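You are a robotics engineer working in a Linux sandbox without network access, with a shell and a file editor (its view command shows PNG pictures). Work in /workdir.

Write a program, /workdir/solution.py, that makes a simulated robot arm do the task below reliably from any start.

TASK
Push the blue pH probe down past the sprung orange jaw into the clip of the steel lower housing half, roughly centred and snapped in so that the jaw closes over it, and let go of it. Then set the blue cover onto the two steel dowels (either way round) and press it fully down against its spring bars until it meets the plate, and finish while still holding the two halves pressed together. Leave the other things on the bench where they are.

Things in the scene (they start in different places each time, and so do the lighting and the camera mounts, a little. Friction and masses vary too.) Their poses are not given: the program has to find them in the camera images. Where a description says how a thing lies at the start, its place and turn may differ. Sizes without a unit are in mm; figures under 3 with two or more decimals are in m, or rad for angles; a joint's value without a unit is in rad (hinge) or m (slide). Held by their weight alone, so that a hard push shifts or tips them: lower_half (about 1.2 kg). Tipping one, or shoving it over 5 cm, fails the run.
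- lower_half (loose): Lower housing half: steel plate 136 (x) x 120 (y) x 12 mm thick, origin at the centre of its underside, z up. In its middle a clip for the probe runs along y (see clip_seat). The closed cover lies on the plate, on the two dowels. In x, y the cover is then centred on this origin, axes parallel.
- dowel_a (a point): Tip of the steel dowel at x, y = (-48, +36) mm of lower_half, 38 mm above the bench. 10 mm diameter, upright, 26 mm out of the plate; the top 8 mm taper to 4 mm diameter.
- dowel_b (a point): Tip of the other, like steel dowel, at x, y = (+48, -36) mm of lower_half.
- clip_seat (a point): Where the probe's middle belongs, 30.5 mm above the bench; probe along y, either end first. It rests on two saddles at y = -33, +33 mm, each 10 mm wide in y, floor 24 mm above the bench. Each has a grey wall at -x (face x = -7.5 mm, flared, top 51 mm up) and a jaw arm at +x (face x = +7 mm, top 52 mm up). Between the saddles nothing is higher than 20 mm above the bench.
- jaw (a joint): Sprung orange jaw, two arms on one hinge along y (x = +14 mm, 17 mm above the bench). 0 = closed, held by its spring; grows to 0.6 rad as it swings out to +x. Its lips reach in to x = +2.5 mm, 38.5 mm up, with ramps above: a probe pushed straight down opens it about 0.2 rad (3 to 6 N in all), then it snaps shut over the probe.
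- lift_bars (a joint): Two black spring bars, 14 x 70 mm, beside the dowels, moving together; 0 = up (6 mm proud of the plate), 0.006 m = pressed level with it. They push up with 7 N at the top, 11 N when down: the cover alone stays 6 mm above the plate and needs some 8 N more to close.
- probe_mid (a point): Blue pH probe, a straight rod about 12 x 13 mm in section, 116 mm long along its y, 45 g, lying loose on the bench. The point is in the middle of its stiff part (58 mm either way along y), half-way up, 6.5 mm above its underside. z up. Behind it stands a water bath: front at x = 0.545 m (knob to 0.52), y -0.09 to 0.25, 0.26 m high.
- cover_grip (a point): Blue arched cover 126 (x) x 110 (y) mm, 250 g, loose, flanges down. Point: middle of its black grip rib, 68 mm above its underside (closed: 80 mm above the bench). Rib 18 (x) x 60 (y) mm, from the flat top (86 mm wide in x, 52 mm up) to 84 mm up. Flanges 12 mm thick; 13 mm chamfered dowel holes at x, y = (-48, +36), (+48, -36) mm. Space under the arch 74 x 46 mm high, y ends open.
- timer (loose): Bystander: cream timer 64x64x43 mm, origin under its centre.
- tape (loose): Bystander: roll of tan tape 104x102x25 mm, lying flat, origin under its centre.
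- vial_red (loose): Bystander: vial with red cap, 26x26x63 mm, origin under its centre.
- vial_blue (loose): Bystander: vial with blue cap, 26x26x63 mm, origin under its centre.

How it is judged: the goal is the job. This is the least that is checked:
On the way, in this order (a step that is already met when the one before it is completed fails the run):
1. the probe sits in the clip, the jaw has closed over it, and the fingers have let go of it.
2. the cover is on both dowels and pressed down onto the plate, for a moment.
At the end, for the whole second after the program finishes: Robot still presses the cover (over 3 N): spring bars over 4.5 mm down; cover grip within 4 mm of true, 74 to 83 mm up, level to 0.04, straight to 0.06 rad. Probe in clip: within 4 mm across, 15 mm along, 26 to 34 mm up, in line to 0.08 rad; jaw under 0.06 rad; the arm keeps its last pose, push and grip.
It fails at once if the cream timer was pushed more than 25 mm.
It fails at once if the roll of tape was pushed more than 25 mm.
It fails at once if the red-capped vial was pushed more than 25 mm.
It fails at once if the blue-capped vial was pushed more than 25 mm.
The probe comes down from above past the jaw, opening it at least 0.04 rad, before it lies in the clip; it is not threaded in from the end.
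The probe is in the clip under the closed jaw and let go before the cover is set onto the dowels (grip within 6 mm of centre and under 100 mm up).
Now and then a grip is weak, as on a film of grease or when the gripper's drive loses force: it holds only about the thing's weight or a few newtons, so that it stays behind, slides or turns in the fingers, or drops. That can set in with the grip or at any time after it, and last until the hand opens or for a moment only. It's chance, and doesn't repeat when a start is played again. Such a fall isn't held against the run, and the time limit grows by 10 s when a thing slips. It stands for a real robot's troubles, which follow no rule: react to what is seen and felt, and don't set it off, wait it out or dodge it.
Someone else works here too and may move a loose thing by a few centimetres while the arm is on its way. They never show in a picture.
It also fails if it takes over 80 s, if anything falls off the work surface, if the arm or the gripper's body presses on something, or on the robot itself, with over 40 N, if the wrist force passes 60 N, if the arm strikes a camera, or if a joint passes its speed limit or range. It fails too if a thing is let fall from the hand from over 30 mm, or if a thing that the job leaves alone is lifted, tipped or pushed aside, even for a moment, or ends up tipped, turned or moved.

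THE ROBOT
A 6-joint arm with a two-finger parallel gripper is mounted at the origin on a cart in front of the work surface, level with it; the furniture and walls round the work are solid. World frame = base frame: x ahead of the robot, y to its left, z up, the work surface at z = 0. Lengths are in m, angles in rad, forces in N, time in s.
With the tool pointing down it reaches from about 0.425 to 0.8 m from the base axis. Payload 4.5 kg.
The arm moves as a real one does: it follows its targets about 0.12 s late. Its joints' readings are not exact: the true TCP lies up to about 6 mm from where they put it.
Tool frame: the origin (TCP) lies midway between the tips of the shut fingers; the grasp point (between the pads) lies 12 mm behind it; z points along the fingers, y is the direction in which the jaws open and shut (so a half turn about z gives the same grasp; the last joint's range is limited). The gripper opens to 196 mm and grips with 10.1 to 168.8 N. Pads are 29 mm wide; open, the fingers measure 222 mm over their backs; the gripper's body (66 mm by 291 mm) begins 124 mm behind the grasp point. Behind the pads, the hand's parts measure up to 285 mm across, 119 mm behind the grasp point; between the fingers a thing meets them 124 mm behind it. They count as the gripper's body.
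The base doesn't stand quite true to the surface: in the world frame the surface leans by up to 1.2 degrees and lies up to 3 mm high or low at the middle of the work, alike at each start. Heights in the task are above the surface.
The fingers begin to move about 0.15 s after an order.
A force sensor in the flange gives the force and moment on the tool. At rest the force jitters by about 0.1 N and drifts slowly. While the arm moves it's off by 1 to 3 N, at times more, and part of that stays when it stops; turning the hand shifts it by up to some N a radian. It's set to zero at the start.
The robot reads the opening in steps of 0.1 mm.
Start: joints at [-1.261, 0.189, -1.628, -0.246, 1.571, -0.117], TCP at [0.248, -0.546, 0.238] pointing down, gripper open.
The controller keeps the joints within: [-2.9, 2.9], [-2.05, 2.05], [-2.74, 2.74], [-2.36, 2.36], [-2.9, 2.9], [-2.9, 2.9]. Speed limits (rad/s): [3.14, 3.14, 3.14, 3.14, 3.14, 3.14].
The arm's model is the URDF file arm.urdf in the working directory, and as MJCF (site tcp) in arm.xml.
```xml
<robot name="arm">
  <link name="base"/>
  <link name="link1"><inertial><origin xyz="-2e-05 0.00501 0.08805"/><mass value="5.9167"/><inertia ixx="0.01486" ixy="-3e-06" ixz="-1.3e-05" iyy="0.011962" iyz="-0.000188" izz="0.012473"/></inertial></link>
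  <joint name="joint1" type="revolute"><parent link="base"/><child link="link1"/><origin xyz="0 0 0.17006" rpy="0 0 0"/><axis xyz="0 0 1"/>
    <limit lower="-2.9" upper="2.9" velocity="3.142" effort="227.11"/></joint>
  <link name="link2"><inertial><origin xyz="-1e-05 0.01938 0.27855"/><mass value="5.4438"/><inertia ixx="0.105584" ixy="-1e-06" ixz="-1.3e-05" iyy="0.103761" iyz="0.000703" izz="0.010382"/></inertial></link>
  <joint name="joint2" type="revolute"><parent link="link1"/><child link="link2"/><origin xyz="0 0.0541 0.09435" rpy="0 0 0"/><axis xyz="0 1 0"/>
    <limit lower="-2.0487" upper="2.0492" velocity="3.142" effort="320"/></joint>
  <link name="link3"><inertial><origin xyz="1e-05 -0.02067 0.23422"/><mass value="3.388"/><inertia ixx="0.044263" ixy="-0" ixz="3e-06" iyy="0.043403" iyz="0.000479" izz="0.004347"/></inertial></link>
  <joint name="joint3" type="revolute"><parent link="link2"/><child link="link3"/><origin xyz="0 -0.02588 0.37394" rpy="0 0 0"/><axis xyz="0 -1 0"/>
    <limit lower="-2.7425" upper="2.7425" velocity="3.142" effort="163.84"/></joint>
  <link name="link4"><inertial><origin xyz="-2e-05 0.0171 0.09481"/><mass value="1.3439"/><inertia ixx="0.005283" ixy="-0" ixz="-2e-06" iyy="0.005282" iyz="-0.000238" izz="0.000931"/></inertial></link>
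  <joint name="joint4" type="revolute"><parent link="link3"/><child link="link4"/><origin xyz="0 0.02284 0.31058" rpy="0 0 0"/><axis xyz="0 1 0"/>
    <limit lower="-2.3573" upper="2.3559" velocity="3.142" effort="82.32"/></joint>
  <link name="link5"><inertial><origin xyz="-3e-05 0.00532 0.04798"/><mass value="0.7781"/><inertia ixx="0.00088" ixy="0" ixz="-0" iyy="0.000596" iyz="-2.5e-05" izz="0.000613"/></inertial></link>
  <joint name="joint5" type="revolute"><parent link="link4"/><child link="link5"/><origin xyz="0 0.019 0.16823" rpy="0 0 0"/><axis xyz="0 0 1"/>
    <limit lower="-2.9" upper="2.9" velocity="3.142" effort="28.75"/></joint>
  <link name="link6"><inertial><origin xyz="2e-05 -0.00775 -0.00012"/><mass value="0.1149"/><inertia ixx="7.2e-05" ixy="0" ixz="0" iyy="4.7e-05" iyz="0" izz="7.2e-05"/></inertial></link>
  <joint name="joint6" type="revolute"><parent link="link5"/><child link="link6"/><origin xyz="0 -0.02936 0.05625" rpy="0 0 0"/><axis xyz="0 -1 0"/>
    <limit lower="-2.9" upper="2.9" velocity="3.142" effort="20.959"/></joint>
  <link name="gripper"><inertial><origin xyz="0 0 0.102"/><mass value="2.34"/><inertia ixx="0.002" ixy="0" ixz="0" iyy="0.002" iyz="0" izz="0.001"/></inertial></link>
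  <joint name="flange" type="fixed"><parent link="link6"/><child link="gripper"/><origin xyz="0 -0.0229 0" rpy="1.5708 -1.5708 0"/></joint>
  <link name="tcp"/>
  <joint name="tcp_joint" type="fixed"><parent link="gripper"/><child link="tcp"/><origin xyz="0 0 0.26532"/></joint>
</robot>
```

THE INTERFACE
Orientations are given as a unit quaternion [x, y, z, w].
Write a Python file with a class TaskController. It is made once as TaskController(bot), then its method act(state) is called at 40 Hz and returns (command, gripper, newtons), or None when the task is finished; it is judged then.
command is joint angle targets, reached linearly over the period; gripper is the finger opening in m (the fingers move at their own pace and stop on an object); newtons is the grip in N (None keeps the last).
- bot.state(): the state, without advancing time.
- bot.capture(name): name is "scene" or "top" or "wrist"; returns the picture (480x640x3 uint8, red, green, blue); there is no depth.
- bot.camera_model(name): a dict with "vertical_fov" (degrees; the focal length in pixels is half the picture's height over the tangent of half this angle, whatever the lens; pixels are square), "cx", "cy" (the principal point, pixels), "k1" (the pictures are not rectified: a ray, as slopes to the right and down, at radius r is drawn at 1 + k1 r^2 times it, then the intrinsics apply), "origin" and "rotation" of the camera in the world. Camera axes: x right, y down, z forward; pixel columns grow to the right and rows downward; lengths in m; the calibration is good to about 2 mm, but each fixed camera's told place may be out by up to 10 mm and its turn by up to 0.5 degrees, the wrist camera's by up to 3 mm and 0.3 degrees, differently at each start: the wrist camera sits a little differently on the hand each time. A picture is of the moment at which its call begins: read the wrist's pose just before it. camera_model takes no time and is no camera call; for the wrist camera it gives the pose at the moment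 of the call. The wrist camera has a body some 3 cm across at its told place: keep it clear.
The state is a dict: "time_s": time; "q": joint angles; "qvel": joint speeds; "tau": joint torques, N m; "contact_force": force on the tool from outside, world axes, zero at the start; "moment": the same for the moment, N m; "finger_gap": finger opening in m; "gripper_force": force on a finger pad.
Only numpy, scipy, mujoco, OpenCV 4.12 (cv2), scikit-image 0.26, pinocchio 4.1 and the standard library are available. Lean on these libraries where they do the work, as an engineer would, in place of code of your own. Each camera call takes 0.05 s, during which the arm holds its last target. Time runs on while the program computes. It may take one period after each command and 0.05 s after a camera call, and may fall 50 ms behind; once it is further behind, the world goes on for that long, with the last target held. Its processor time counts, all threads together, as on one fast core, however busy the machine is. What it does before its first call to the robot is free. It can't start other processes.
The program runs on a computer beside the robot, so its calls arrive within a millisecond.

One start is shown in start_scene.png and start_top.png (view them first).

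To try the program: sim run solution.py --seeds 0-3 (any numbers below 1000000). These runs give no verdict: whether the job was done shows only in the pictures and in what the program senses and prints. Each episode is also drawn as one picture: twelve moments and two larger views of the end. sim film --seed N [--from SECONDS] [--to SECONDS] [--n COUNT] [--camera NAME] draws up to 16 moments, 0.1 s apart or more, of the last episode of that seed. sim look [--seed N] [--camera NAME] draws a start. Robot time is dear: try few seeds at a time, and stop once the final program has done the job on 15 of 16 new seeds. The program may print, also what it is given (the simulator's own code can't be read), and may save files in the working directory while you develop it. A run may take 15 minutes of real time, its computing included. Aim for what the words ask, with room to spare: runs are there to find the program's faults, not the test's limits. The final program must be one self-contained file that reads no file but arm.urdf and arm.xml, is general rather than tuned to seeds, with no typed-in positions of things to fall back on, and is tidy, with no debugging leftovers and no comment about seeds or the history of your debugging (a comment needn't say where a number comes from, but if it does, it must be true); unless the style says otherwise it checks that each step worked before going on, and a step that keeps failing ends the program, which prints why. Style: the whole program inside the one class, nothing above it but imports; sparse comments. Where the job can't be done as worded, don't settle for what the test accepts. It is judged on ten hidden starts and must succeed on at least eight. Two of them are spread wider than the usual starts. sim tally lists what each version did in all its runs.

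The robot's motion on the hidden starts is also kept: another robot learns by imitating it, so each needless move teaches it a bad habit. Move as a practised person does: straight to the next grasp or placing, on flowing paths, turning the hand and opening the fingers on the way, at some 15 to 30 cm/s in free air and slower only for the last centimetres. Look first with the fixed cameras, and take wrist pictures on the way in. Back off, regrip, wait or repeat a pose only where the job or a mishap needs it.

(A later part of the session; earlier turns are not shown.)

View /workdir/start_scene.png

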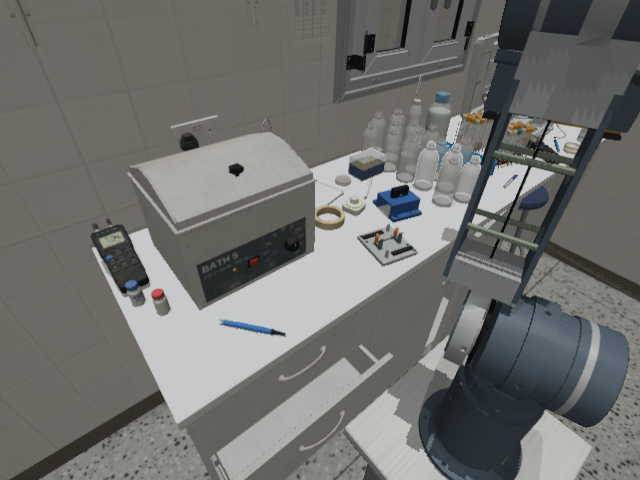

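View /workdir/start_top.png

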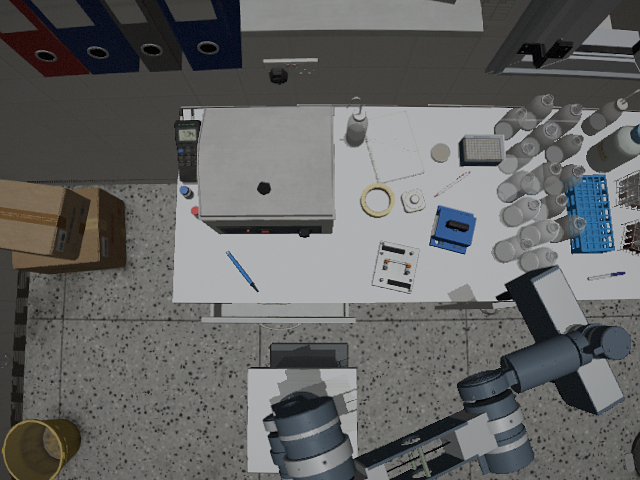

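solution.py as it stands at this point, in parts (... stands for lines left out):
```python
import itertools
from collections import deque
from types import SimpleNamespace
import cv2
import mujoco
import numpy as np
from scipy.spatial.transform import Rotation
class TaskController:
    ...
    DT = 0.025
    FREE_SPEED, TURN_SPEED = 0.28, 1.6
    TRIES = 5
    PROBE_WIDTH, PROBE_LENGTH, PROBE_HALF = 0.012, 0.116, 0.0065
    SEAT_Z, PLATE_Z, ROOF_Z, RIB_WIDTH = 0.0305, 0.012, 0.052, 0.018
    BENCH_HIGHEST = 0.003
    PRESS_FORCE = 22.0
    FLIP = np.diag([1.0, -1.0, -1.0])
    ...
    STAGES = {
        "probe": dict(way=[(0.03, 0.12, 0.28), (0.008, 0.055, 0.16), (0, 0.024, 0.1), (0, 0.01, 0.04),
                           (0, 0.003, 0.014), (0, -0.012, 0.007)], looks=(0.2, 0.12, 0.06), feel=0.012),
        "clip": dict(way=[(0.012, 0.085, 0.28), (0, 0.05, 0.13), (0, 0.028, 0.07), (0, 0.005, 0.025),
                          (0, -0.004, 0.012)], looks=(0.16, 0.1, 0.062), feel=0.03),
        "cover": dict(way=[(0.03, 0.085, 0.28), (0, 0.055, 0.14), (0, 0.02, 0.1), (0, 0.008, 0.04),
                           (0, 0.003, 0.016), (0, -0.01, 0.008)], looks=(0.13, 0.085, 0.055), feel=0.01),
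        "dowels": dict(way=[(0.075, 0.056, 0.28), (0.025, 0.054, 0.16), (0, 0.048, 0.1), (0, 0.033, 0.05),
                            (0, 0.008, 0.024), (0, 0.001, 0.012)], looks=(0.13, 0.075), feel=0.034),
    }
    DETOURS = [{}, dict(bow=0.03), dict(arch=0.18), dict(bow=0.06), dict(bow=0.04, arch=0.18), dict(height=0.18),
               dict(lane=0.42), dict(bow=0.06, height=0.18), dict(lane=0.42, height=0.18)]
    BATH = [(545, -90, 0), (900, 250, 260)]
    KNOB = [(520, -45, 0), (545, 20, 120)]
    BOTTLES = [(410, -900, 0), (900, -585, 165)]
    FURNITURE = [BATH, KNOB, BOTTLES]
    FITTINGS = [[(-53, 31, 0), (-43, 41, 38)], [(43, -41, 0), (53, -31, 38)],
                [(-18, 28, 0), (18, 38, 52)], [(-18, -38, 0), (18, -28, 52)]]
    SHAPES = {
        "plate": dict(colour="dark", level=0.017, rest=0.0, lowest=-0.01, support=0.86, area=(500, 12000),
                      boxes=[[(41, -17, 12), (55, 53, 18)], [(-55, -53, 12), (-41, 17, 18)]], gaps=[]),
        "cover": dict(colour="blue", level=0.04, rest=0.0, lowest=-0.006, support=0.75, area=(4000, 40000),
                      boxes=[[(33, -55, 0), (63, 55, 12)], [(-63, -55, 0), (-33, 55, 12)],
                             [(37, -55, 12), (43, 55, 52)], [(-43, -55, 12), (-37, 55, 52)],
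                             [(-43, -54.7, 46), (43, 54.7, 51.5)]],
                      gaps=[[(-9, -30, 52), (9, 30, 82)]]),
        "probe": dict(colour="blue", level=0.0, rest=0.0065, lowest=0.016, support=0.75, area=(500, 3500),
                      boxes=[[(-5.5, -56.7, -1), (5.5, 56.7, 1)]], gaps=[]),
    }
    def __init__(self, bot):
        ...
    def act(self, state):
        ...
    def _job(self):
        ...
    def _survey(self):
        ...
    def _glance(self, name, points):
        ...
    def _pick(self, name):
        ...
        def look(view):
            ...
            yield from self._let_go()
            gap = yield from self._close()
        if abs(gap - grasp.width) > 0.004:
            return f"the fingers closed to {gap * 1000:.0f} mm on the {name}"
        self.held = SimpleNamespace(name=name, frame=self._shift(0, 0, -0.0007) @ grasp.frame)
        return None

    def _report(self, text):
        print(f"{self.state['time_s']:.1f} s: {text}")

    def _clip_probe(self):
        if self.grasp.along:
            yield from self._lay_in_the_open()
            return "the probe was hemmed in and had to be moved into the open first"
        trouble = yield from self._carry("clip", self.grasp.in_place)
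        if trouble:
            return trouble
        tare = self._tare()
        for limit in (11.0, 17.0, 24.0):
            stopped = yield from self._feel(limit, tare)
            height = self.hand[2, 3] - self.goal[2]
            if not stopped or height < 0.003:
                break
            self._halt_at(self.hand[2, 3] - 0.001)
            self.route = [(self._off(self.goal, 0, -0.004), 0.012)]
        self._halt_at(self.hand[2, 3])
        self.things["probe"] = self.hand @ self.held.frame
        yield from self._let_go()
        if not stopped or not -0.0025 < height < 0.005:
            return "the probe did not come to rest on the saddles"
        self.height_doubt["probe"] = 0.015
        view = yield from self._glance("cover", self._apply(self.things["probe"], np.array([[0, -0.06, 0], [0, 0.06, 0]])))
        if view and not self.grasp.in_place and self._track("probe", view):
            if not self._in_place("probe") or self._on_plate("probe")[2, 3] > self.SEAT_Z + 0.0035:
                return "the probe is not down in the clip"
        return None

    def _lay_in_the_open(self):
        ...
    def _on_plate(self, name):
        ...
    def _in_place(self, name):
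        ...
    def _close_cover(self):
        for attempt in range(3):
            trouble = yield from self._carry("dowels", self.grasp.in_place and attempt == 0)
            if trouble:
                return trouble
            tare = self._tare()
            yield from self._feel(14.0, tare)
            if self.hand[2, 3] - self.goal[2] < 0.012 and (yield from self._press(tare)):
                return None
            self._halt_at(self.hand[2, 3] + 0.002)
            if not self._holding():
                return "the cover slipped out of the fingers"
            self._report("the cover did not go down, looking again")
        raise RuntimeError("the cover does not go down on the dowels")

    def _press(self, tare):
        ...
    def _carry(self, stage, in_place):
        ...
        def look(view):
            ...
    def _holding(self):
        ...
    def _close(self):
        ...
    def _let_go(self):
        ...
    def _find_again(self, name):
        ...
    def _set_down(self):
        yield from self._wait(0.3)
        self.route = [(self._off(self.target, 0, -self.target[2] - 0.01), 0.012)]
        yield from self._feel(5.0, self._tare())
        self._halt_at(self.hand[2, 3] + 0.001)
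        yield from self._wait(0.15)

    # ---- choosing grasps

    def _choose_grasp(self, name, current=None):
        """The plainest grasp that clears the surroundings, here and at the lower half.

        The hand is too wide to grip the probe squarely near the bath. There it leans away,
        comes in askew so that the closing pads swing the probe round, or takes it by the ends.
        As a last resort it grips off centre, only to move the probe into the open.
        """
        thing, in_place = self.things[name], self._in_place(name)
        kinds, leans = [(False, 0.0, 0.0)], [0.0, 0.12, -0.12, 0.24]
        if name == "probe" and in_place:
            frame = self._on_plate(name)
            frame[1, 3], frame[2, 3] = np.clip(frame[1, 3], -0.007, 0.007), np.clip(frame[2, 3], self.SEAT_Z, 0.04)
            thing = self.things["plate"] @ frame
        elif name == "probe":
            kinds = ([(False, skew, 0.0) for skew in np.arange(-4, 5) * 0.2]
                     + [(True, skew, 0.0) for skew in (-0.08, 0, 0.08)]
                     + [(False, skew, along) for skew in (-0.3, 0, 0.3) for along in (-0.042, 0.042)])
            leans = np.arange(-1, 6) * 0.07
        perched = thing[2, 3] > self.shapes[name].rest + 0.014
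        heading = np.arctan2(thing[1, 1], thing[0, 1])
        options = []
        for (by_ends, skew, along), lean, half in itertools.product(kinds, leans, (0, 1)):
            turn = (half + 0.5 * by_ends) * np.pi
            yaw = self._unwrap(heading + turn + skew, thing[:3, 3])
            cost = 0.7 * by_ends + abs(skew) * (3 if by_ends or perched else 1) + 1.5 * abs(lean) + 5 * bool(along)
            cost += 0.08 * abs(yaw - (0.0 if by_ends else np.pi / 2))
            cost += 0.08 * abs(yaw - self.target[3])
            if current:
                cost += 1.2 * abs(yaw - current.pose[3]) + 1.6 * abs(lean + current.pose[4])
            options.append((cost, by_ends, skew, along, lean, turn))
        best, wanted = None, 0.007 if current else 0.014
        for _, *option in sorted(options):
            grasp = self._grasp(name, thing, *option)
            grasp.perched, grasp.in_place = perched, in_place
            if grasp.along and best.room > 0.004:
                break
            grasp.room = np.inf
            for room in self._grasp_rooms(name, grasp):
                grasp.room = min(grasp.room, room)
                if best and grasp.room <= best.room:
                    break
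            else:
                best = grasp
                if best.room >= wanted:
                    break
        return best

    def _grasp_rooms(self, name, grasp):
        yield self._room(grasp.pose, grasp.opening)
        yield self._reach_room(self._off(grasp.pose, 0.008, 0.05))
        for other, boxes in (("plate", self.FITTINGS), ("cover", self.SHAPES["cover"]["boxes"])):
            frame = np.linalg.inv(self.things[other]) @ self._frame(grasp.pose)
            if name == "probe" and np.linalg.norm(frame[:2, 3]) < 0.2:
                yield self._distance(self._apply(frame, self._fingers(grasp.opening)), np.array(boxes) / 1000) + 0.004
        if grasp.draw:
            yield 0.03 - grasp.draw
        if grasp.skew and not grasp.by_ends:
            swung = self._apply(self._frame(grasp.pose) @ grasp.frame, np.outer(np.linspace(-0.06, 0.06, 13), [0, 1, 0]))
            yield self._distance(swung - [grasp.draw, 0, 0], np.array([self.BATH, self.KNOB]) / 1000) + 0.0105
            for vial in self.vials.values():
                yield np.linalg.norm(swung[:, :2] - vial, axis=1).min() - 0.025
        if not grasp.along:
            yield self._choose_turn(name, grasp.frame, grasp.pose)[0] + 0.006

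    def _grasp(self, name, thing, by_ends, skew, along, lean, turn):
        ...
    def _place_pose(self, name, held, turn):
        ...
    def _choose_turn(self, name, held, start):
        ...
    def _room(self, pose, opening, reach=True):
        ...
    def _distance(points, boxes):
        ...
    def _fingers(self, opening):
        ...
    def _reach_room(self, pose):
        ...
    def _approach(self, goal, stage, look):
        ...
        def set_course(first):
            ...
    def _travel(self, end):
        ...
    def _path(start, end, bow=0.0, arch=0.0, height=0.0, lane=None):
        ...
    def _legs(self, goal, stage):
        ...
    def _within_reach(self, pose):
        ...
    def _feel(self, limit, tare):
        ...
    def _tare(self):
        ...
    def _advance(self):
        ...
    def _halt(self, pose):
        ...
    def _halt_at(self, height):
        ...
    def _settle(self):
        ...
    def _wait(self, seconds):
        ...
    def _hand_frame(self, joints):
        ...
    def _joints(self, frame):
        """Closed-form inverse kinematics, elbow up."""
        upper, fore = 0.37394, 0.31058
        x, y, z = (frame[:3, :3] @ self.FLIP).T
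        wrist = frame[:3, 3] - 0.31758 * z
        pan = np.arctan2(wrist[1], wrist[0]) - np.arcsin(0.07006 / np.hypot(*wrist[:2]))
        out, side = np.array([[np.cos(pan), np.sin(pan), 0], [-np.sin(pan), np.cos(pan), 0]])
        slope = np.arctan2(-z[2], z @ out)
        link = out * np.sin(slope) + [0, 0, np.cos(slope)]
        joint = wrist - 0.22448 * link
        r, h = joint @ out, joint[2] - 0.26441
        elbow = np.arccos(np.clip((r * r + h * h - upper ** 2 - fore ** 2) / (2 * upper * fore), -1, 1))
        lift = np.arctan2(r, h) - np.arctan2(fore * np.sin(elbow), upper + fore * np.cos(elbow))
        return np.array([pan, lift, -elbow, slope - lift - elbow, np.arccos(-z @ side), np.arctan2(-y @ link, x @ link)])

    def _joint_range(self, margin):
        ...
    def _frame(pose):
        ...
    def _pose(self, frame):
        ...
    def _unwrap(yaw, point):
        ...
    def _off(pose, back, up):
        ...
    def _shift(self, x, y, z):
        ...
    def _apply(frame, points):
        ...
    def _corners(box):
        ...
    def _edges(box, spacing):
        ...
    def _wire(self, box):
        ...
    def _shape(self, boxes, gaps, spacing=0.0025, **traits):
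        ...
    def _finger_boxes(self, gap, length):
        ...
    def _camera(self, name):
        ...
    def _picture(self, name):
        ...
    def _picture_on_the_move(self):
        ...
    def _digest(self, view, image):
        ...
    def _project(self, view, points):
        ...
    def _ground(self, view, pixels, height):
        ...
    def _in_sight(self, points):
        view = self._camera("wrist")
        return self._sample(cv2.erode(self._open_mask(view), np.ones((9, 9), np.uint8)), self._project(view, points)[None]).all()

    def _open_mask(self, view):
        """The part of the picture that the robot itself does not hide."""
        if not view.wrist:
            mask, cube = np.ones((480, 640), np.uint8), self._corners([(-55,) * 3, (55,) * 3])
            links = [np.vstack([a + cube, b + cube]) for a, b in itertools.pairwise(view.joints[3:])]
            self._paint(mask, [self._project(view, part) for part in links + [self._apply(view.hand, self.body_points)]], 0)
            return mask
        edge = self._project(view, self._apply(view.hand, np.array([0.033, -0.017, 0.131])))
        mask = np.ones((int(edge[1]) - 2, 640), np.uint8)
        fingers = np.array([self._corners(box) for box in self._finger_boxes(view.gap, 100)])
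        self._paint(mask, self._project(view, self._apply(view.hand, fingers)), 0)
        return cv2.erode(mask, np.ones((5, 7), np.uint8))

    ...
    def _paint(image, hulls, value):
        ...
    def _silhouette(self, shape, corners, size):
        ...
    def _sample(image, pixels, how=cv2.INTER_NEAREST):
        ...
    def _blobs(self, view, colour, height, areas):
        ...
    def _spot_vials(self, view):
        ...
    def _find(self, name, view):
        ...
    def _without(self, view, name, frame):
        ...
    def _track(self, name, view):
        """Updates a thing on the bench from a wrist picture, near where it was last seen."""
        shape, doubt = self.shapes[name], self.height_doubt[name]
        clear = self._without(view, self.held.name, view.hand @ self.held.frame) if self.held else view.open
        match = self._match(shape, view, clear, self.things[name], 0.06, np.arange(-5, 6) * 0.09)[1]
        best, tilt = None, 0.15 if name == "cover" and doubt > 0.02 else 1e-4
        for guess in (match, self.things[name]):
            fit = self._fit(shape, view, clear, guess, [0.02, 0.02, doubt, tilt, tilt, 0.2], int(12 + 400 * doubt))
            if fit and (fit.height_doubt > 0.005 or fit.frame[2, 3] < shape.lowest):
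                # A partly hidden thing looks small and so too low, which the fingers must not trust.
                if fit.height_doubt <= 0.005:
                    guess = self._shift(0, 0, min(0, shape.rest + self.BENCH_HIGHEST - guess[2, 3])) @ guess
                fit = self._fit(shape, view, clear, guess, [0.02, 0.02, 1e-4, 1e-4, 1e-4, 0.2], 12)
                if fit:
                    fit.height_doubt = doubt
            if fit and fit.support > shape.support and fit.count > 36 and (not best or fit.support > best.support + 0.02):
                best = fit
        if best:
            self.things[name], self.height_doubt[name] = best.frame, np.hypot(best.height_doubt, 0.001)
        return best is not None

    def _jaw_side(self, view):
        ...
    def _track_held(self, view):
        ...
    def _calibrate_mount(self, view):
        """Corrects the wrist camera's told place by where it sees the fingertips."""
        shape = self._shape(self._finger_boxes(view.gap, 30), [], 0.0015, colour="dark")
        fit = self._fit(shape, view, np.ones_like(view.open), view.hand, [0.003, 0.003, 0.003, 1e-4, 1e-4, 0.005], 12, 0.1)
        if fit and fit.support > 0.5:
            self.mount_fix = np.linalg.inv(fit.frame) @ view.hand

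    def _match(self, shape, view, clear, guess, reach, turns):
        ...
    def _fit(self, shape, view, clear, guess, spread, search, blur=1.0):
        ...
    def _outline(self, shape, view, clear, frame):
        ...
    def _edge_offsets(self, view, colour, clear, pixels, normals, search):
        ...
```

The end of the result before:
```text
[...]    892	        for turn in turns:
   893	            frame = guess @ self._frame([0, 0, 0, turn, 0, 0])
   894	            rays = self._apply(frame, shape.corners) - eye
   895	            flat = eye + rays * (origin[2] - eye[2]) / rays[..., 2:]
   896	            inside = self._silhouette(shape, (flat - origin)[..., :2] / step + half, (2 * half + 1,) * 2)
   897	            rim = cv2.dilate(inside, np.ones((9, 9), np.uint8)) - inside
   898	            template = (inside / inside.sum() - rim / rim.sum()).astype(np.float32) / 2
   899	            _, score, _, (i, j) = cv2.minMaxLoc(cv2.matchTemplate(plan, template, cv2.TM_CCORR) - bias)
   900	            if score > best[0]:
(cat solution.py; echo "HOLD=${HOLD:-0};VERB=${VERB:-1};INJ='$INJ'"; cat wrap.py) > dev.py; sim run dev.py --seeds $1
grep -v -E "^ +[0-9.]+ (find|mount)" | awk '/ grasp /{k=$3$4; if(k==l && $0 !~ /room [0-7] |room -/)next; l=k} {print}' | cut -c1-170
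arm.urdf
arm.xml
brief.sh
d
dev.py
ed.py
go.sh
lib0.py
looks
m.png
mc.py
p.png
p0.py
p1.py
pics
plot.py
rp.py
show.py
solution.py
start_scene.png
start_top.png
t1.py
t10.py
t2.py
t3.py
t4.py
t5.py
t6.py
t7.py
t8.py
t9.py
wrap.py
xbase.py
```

```bash
cd /workdir && cat -n solution.py | sed -n 900,1000p; cat wrap.py ed.py; sim tally | tail -40
```

View /workdir/pics/film_22_41.png

```text
   900	            if score > best[0]:
   901	                best = score, self._shift(shifts[i], shifts[j], 0) @ frame
   902	        return best
   903	
   904	    def _fit(self, shape, view, clear, guess, spread, search, blur=1.0):
   905	        """Fits the shape's outline to the picture's edges; None if too little of it shows.
   906	
   907	        `spread` is the guess's uncertainty in its own x, y, z and turns about them; `blur` is
   908	        how many pixels the outline as a whole may swell or shrink.
   909	        """
   910	        frame, moved, spread = guess, np.zeros(7), np.r_[spread, blur]
   911	        for search in (search, search, 4, 3):
   912	            points, normals, pixels = self._outline(shape, view, clear, frame)
   913	            if len(points) < 8:
   914	                return None
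   915	            errors, found = self._edge_offsets(view, shape.colour, clear, pixels, normals, search)
   916	            if found.sum() < 8:
   917	                return None
   918	            points, normals, pixels, errors = points[found], normals[found], pixels[found], errors[found]
   919	            nudges = [np.tile(axis, (len(points), 1)) for axis in np.eye(3)] + [np.cross(axis, points) for axis in np.eye(3)]
   920	            slopes = (self._project(view, self._apply(frame, points + 1e-5 * np.array(nudges))) - pixels) / 1e-5
   921	            jacobian = np.c_[(slopes * normals).sum(-1).T, np.ones(len(points))]
   922	            errors, weights = errors - moved[6], np.ones(len(points))
   923	            for _ in range(4):
   924	                weighted = jacobian.T * weights
   925	                covariance = np.linalg.inv(weighted @ jacobian + np.diag(spread ** -2))
   926	                step = covariance @ (weighted @ errors - moved / spread ** 2)
   927	                residuals = errors - jacobian @ step
   928	                weights = 1 / (1 + (residuals / (0.2 * search)) ** 2)
   929	            moved += step
   930	            frame = frame @ self._frame(np.r_[step[:3], step[5:2:-1]])
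   931	        count = np.sum(np.abs(residuals) < 1.5)
   932	        return SimpleNamespace(frame=frame, support=count / len(found), count=count, height_doubt=covariance[2, 2] ** 0.5)
   933	
   934	    def _outline(self, shape, view, clear, frame):
   935	        """The shape's visible outline: model points, outward picture normals and pixels."""
   936	        points, along, face_a, face_b = shape.edges.transpose(1, 0, 2)
   937	        sight = points - self._apply(np.linalg.inv(frame), view.frame[:3, 3])
   938	        rim = (sight * face_a).sum(1) * (sight * face_b).sum(1) < 0
   939	        rim &= np.abs((sight * along).sum(1)) < 0.9 * np.linalg.norm(sight, axis=1)
   940	        points, outward = points[rim], (face_a + face_b)[rim]
   941	        trio = np.array([points, points + 1e-4 * along[rim], points + 1e-4 * outward])
   942	        pixels, ahead, outside = self._project(view, self._apply(frame, trio))
   943	        normals = (ahead - pixels)[:, ::-1] * [1, -1]
   944	        normals *= np.sign((normals * (outside - pixels)).sum(1, keepdims=True))
   945	        normals /= np.linalg.norm(normals, axis=1, keepdims=True) + 1e-12
   946	        drawn = self._silhouette(shape, self._project(view, self._apply(frame, shape.corners)), clear.shape)
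   947	        sides = pixels[:, None] + normals[:, None] * [[-2.5], [2.5]]
   948	        keep = (self._sample(drawn, sides) == [1, 0]).all(1) & self._sample(clear, sides).all(1)
   949	        return points[keep], normals[keep], pixels[keep]
   950	
   951	    def _edge_offsets(self, view, colour, clear, pixels, normals, search):
   952	        """Distance along each normal to where the colour ends, and whether it does."""
   953	        offsets = np.arange(-search - 2, search + 2.25, 0.5)
   954	        lines = pixels[:, None] + normals[:, None] * offsets[:, None]
   955	        level = self._sample(view.levels[colour], lines, cv2.INTER_LINEAR)
   956	        mask, clear = self._sample(view.masks[colour], lines), self._sample(clear, lines)
   957	        before, drop, after = (level[:, i:i - 8] - level[:, i + 4:i - 4] for i in (1, 2, 3))
   958	        strength = drop / (25 - level[:, 4:-4]) if colour == "dark" else drop * (mask[:, :-8] > mask[:, 8:])
   959	        strength = strength * ((drop >= before) & (drop > after)) * clear[:, :-8] * clear[:, 8:]
   960	        best = np.arange(len(pixels)), np.argmax(strength / (1 + (offsets[4:-4] / search) ** 2), axis=1)
   961	        between = 0.25 * (after - before) / np.maximum(2 * drop - before - after, 1e-3)
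   962	        return (offsets[4:-4] + between)[best], strength[best] > 0.12

import pickle as _pk, time as _tm, os as _os
_Base=TaskController
class _Bot:
    def __init__(s,b,c): s.b=b;s.c=c;s.pics=[]
    def state(s): return s.b.state()
    def camera_model(s,n): return s.b.camera_model(n)
    def capture(s,n):
        st=s.b.state();m=s.b.camera_model(n);im=s.b.capture(n);s.pics.append((im,m,st,n,dict((k,v.copy()) for k,v in s.c.things.items()),s.c.held and (s.c.held.name,s.c.held.frame.copy())));return im
class TaskController(_Base):
    def __init__(s,bot):
        np.set_printoptions(precision=1,suppress=True,linewidth=160);s.log=[];s.ev=[]
        super().__init__(_Bot(bot,s))
    def P(s,*a): s.ev.append(f"{s.state['time_s']:.2f} "+' '.join(str(x) for x in a))
    def F(s,f):
        p=s._pose(f) if f.ndim==2 else f;return np.r_[p[:3]*1e3,np.degrees(p[3:])]
    def act(s,st):
        try: r=super().act(st)
        except Exception:
            import traceback;print(traceback.format_exc());r=None
        if np.linalg.norm(s.force)>35 and not hasattr(s,'big'):s.big=1;_pk.dump(dict(log=s.log,pics=s.bot.pics,ev=s.ev),open('d/rbig.pkl','wb'));print('BIG FORCE',st['time_s'],s.force,'\n'.join(s.ev[-12:]))
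        s.log.append((st,s.target.copy(),s.hand.copy(),s.opening))
        if r is None and HOLD and not hasattr(s,'tend'): s.tend=st['time_s'];s.P('END')
        if r is None and HOLD and st['time_s']<s.tend+HOLD: return s.command,s.opening,s.grip
        if r is None or st['time_s']>78:
            i=0
            while _os.path.exists(f'd/r{i}.pkl'):i+=1
            _pk.dump(dict(log=s.log,pics=s.bot.pics,ev=s.ev),open(f'd/r{i}.pkl','wb'));print(f'saved r{i}');
            if VERB:print('\n'.join(s.ev))
            return None
        return r
    def _fit(s,*a,**k):
        r=super()._fit(*a,**k);s.lf=r and (round(float(r.support),2),int(r.count),round(float(r.height_doubt)*1e3,1));return r
    def _match(s,*a):
        r=super()._match(*a);s.lm=round(r[0],2);s.lf=None;return r
    def _track(s,n,v):
        ok=super()._track(n,v);s.P('track',n,ok,s.lm,s.lf,s.F(s.things[n]),'hand',s.F(v.hand)[:4]);return ok
    def _find(s,n,v,*a):
        ok=super()._find(n,v,*a);s.P('find',n,ok,ok and s.F(s.things[n]));return ok
    def _track_held(s,v):
        r=super()._track_held(v);s.P('held',s.lf,s.F(s.held.frame),'jaw',s.jaw_side);return r
    def _calibrate_mount(s,v):
        super()._calibrate_mount(v);s.P('mount',s.lf,s.F(s.mount_fix),s.vials)
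    def _choose_grasp(s,n,*a):
        t=_tm.process_time();g=super()._choose_grasp(n,*a);s.P('grasp',n,'ends' if g.by_ends else 'side',s.F(g.pose),f'skew {g.skew:.1f} al {g.along} room {g.room*1e3:.0f} open {g.opening*1e3:.0f} draw {g.draw*1e3:.0f} cpu {_tm.process_time()-t:.3f}');return g
    def _feel(s,*a,**k):
        r=yield from super()._feel(*a,**k);s.P('feel',r,f'dz {(s.hand[2,3]-s.goal[2])*1e3:.1f} z {s.hand[2,3]*1e3:.1f}',s.force);return r
    def _close(s):
        r=yield from super()._close();s.P('closed',r,s.state['gripper_force']);return r
    def _press(s,t):
        r=yield from super()._press(t);s.P('press',r,f'dz {(s.hand[2,3]-s.goal[2])*1e3:.1f}',s.force-t[:3],'tilt',np.degrees(s.target[4:]).round(2).tolist());return r
_Dev=TaskController
class TaskController(_Dev):
    done=()
    def act(s,st):
        r=super().act(st)
        if r is None or not INJ: return r
        if s.held and s.held.name not in s.done and hasattr(s,'goal'):
            n=s.held.name;d=s.hand[:3,3]-s.goal[:3];near=np.linalg.norm(s.goal[:2]-s.things['plate'][:2,3])<.03
            if (n=='probe' and INJ=='a' and near and np.linalg.norm(d)<.027) or (n=='probe' and INJ=='b' and near and np.linalg.norm(d[:2])<.035) or (n=='cover' and INJ=='a' and near and np.linalg.norm(d)<.028) or (n=='cover' and INJ=='b' and near and np.linalg.norm(d[:2])<.05) or (n=='probe' and INJ=='c' and near and s.hand[1,3]<-.02):
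                s.done+=(n,);s.drop=7;s.P('INJECT',n)
        if getattr(s,'drop',0)>0:
            s.drop-=1;return r[0],s.grasp.width+.004,r[2]
        return r
    def _place_pose(s,n,h,t):
        p=super()._place_pose(n,h,t)
        if INJ=='c' and n=='cover' and not any('feel True' in e and float(e.split('dz')[1].split()[0])>12 for e in s.ev[-25:]):p[0]+=.012
        return p
s=open('solution.py').read()
def R(a,b):
    global s
    assert s.count(a)==1,(s.count(a),a)
    s=s.replace(a,b)
def M(name,new):
    """replace a whole method"""
    global s
    import re
    m=re.search(r'^    def '+name+r'\(.*?(?=^    def |^    @|^    # ----|\Z)',s,re.S|re.M);assert m,name
    s=s[:m.start()]+(new.strip('\n')+'\n\n' if new else '')+s[m.end():]
def W():open('solution.py','w').write(s.rstrip('\n')+'\n')
version 1, p0.py: 1 runs, on seeds 5; peak wrist force 0 N, highest fall 0 mm, largest shift of a thing to be left alone 0 mm
version 2, p1.py: 1 runs, on seeds 5; peak wrist force 41 N, highest fall 0 mm, largest shift of a thing to be left alone 0 mm
version 3, dev.py: 1 runs, on seeds 5; peak wrist force 20 N, highest fall 0 mm, largest shift of a thing to be left alone 0 mm
version 4, dev.py: 3 runs, on seeds 20,24-25; peak wrist force 61 N, highest fall 0 mm, largest shift of a thing to be left alone 0 mm
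version 5, dev.py: 4 runs, on seeds 7,20,23,25; peak wrist force 64 N, highest fall 0 mm, largest shift of a thing to be left alone 0 mm
version 6, dev.py: 4 runs, on seeds 0-1,23,25; peak wrist force 22 N, highest fall 0 mm, largest shift of a thing to be left alone 0 mm
version 7, dev.py: 1 runs, on seeds 2; peak wrist force 26 N, highest fall 5 mm, largest shift of a thing to be left alone 0 mm
version 8, dev.py: 1 runs, on seeds 3; peak wrist force 20 N, highest fall 38 mm, largest shift of a thing to be left alone 0 mm
version 9, dev.py: 1 runs, on seeds 4; peak wrist force 24 N, highest fall 60 mm, largest shift of a thing to be left alone 0 mm
version 10, dev.py: 1 runs, on seeds 3; peak wrist force 21 N, highest fall 30 mm, largest shift of a thing to be left alone 0 mm
version 11, dev.py: 4 runs, on seeds 40-43; peak wrist force 28 N, highest fall 0 mm, largest shift of a thing to be left alone 0 mm
The program as it stands hasn't run.
```

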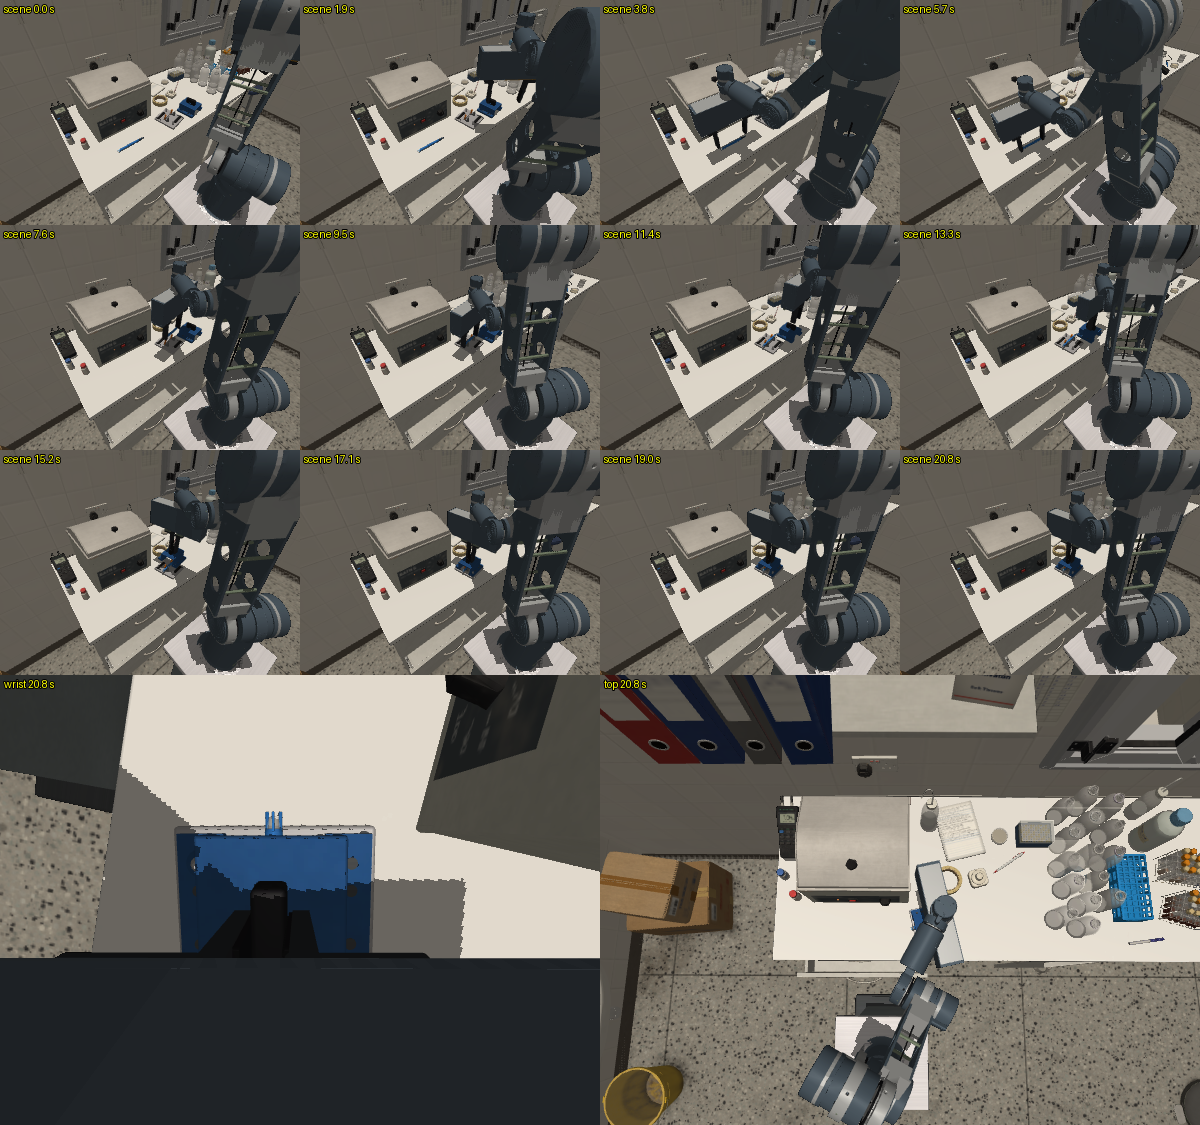

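```bash
cd /workdir && cp solution.py d/solution_v11.py && cat > e1.py <<'EOF'
exec(open('ed.py').read())
R('''        tare = self._tare()
        for limit in (11.0, 17.0, 24.0):
            stopped = yield from self._feel(limit, tare)
            height = self.hand[2, 3] - self.goal[2]
            if not stopped or height < 0.003:
                break
''','''        tare, height = self._tare(), np.inf
        for limit in (11.0, 17.0, 24.0):
            stopped = yield from self._feel(limit, tare)
            before, height = height, self.hand[2, 3] - self.goal[2]
            if not stopped or height < 0.003 or before - 0.0005 < height < 0.005:
                break
''')
R("0.007 if current else 0.014","0.007 if current or in_place else 0.014")
R('''    def _report(self, text):
        print(f"{self.state['time_s']:.1f} s: {text}")

''','')
R('''    # ---- choosing grasps
''','''    def _report(self, text):
        print(f"{self.state['time_s']:.1f} s: {text}")

    # ---- choosing grasps
''')
R('''        view = yield from self._glance("cover", self._apply(self.things["probe"], np.array([[0, -0.06, 0], [0, 0.06, 0]])))
''','''        ends = self._apply(self.things["probe"], np.array([[0, -0.06, 0], [0, 0.06, 0]]))
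        view = yield from self._glance("cover", ends)
''')
R('''            swung = self._apply(self._frame(grasp.pose) @ grasp.frame, np.outer(np.linspace(-0.06, 0.06, 13), [0, 1, 0]))
''','''            rod = np.outer(np.linspace(-0.06, 0.06, 13), [0, 1, 0])
            swung = self._apply(self._frame(grasp.pose) @ grasp.frame, rod)
''')
R('''        return np.array([pan, lift, -elbow, slope - lift - elbow, np.arccos(-z @ side), np.arctan2(-y @ link, x @ link)])
''','''        swivel, twist = np.arccos(-z @ side), np.arctan2(-y @ link, x @ link)
        return np.array([pan, lift, -elbow, slope - lift - elbow, swivel, twist])
''')
R('''        return self._sample(cv2.erode(self._open_mask(view), np.ones((9, 9), np.uint8)), self._project(view, points)[None]).all()
''','''        well_open = cv2.erode(self._open_mask(view), np.ones((9, 9), np.uint8))
        return self._sample(well_open, self._project(view, points)[None]).all()
''')
R('''            links = [np.vstack([a + cube, b + cube]) for a, b in itertools.pairwise(view.joints[3:])]
            self._paint(mask, [self._project(view, part) for part in links + [self._apply(view.hand, self.body_points)]], 0)
''','''            parts = [np.vstack([a + cube, b + cube]) for a, b in itertools.pairwise(view.joints[3:])]
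            parts.append(self._apply(view.hand, self.body_points))
            self._paint(mask, [self._project(view, part) for part in parts], 0)
''')
R('''            if fit and fit.support > shape.support and fit.count > 36 and (not best or fit.support > best.support + 0.02):
''','''            if fit and fit.count > 36 and fit.support > (best.support + 0.02 if best else shape.support):
''')
R('''        fit = self._fit(shape, view, np.ones_like(view.open), view.hand, [0.003, 0.003, 0.003, 1e-4, 1e-4, 0.005], 12, 0.1)
''','''        spread = [0.003, 0.003, 0.003, 1e-4, 1e-4, 0.005]
        fit = self._fit(shape, view, np.ones_like(view.open), view.hand, spread, 12, 0.1)
''')
R('''            nudges = [np.tile(axis, (len(points), 1)) for axis in np.eye(3)] + [np.cross(axis, points) for axis in np.eye(3)]
''','''            nudges = [np.tile(axis, (len(points), 1)) for axis in np.eye(3)]
            nudges += [np.cross(axis, points) for axis in np.eye(3)]
''')
R('''        return SimpleNamespace(frame=frame, support=count / len(found), count=count, height_doubt=covariance[2, 2] ** 0.5)
''','''        return SimpleNamespace(frame=frame, support=count / len(found), count=count,
                               height_doubt=np.sqrt(covariance[2, 2]))
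''')
W()
EOF
python e1.py; awk 'length>120{print FILENAME": "FNR": "length}' solution.py; python -m pyflakes solution.py 2>&1 | head; python -c "import ast;ast.parse(open('solution.py').read())"; sim run solution.py --seeds 100-103
```

```text
seed 100: ran (20.02 s, 0.29 s of it while the program computed)
  peaks (forces smoothed over 0.04 s; joint_speed as a share of its limit): {'wrist_N': 20.08, 'joint_speed': 0.44}
  printed:
    Probe clipped in, cover pressed down.
seed 101: ran (22.43 s, 0.41 s of it while the program computed)
  peaks (forces smoothed over 0.04 s; joint_speed as a share of its limit): {'wrist_N': 18.55, 'joint_speed': 0.8}
  printed:
    Probe clipped in, cover pressed down.
seed 102: ran (21.73 s, 0.28 s of it while the program computed)
  peaks (forces smoothed over 0.04 s; joint_speed as a share of its limit): {'wrist_N': 24.03, 'joint_speed': 0.68}; upsets: ['probe was moved 26 mm at 2.7 s']
  printed:
    Probe clipped in, cover pressed down.
seed 103: ran (20.76 s, 0.16 s of it while the program computed)
  peaks (forces smoothed over 0.04 s; joint_speed as a share of its limit): {'wrist_N': 20.67, 'joint_speed': 0.64}; upsets: ['probe was moved 18 mm at 1.9 s']
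  printed:
    Probe clipped in, cover pressed down.
seed 100 drawn, picture: /workdir/pics/film_26_100.png
seed 101 drawn, picture: /workdir/pics/film_26_101.png
seed 102 drawn, picture: /workdir/pics/film_26_102.png
seed 103 drawn, picture: /workdir/pics/film_26_103.png
4 run
```

View /workdir/pics/film_26_100.png

View /workdir/pics/film_26_101.png

View /workdir/pics/film_26_102.png

View /workdir/pics/film_26_103.png

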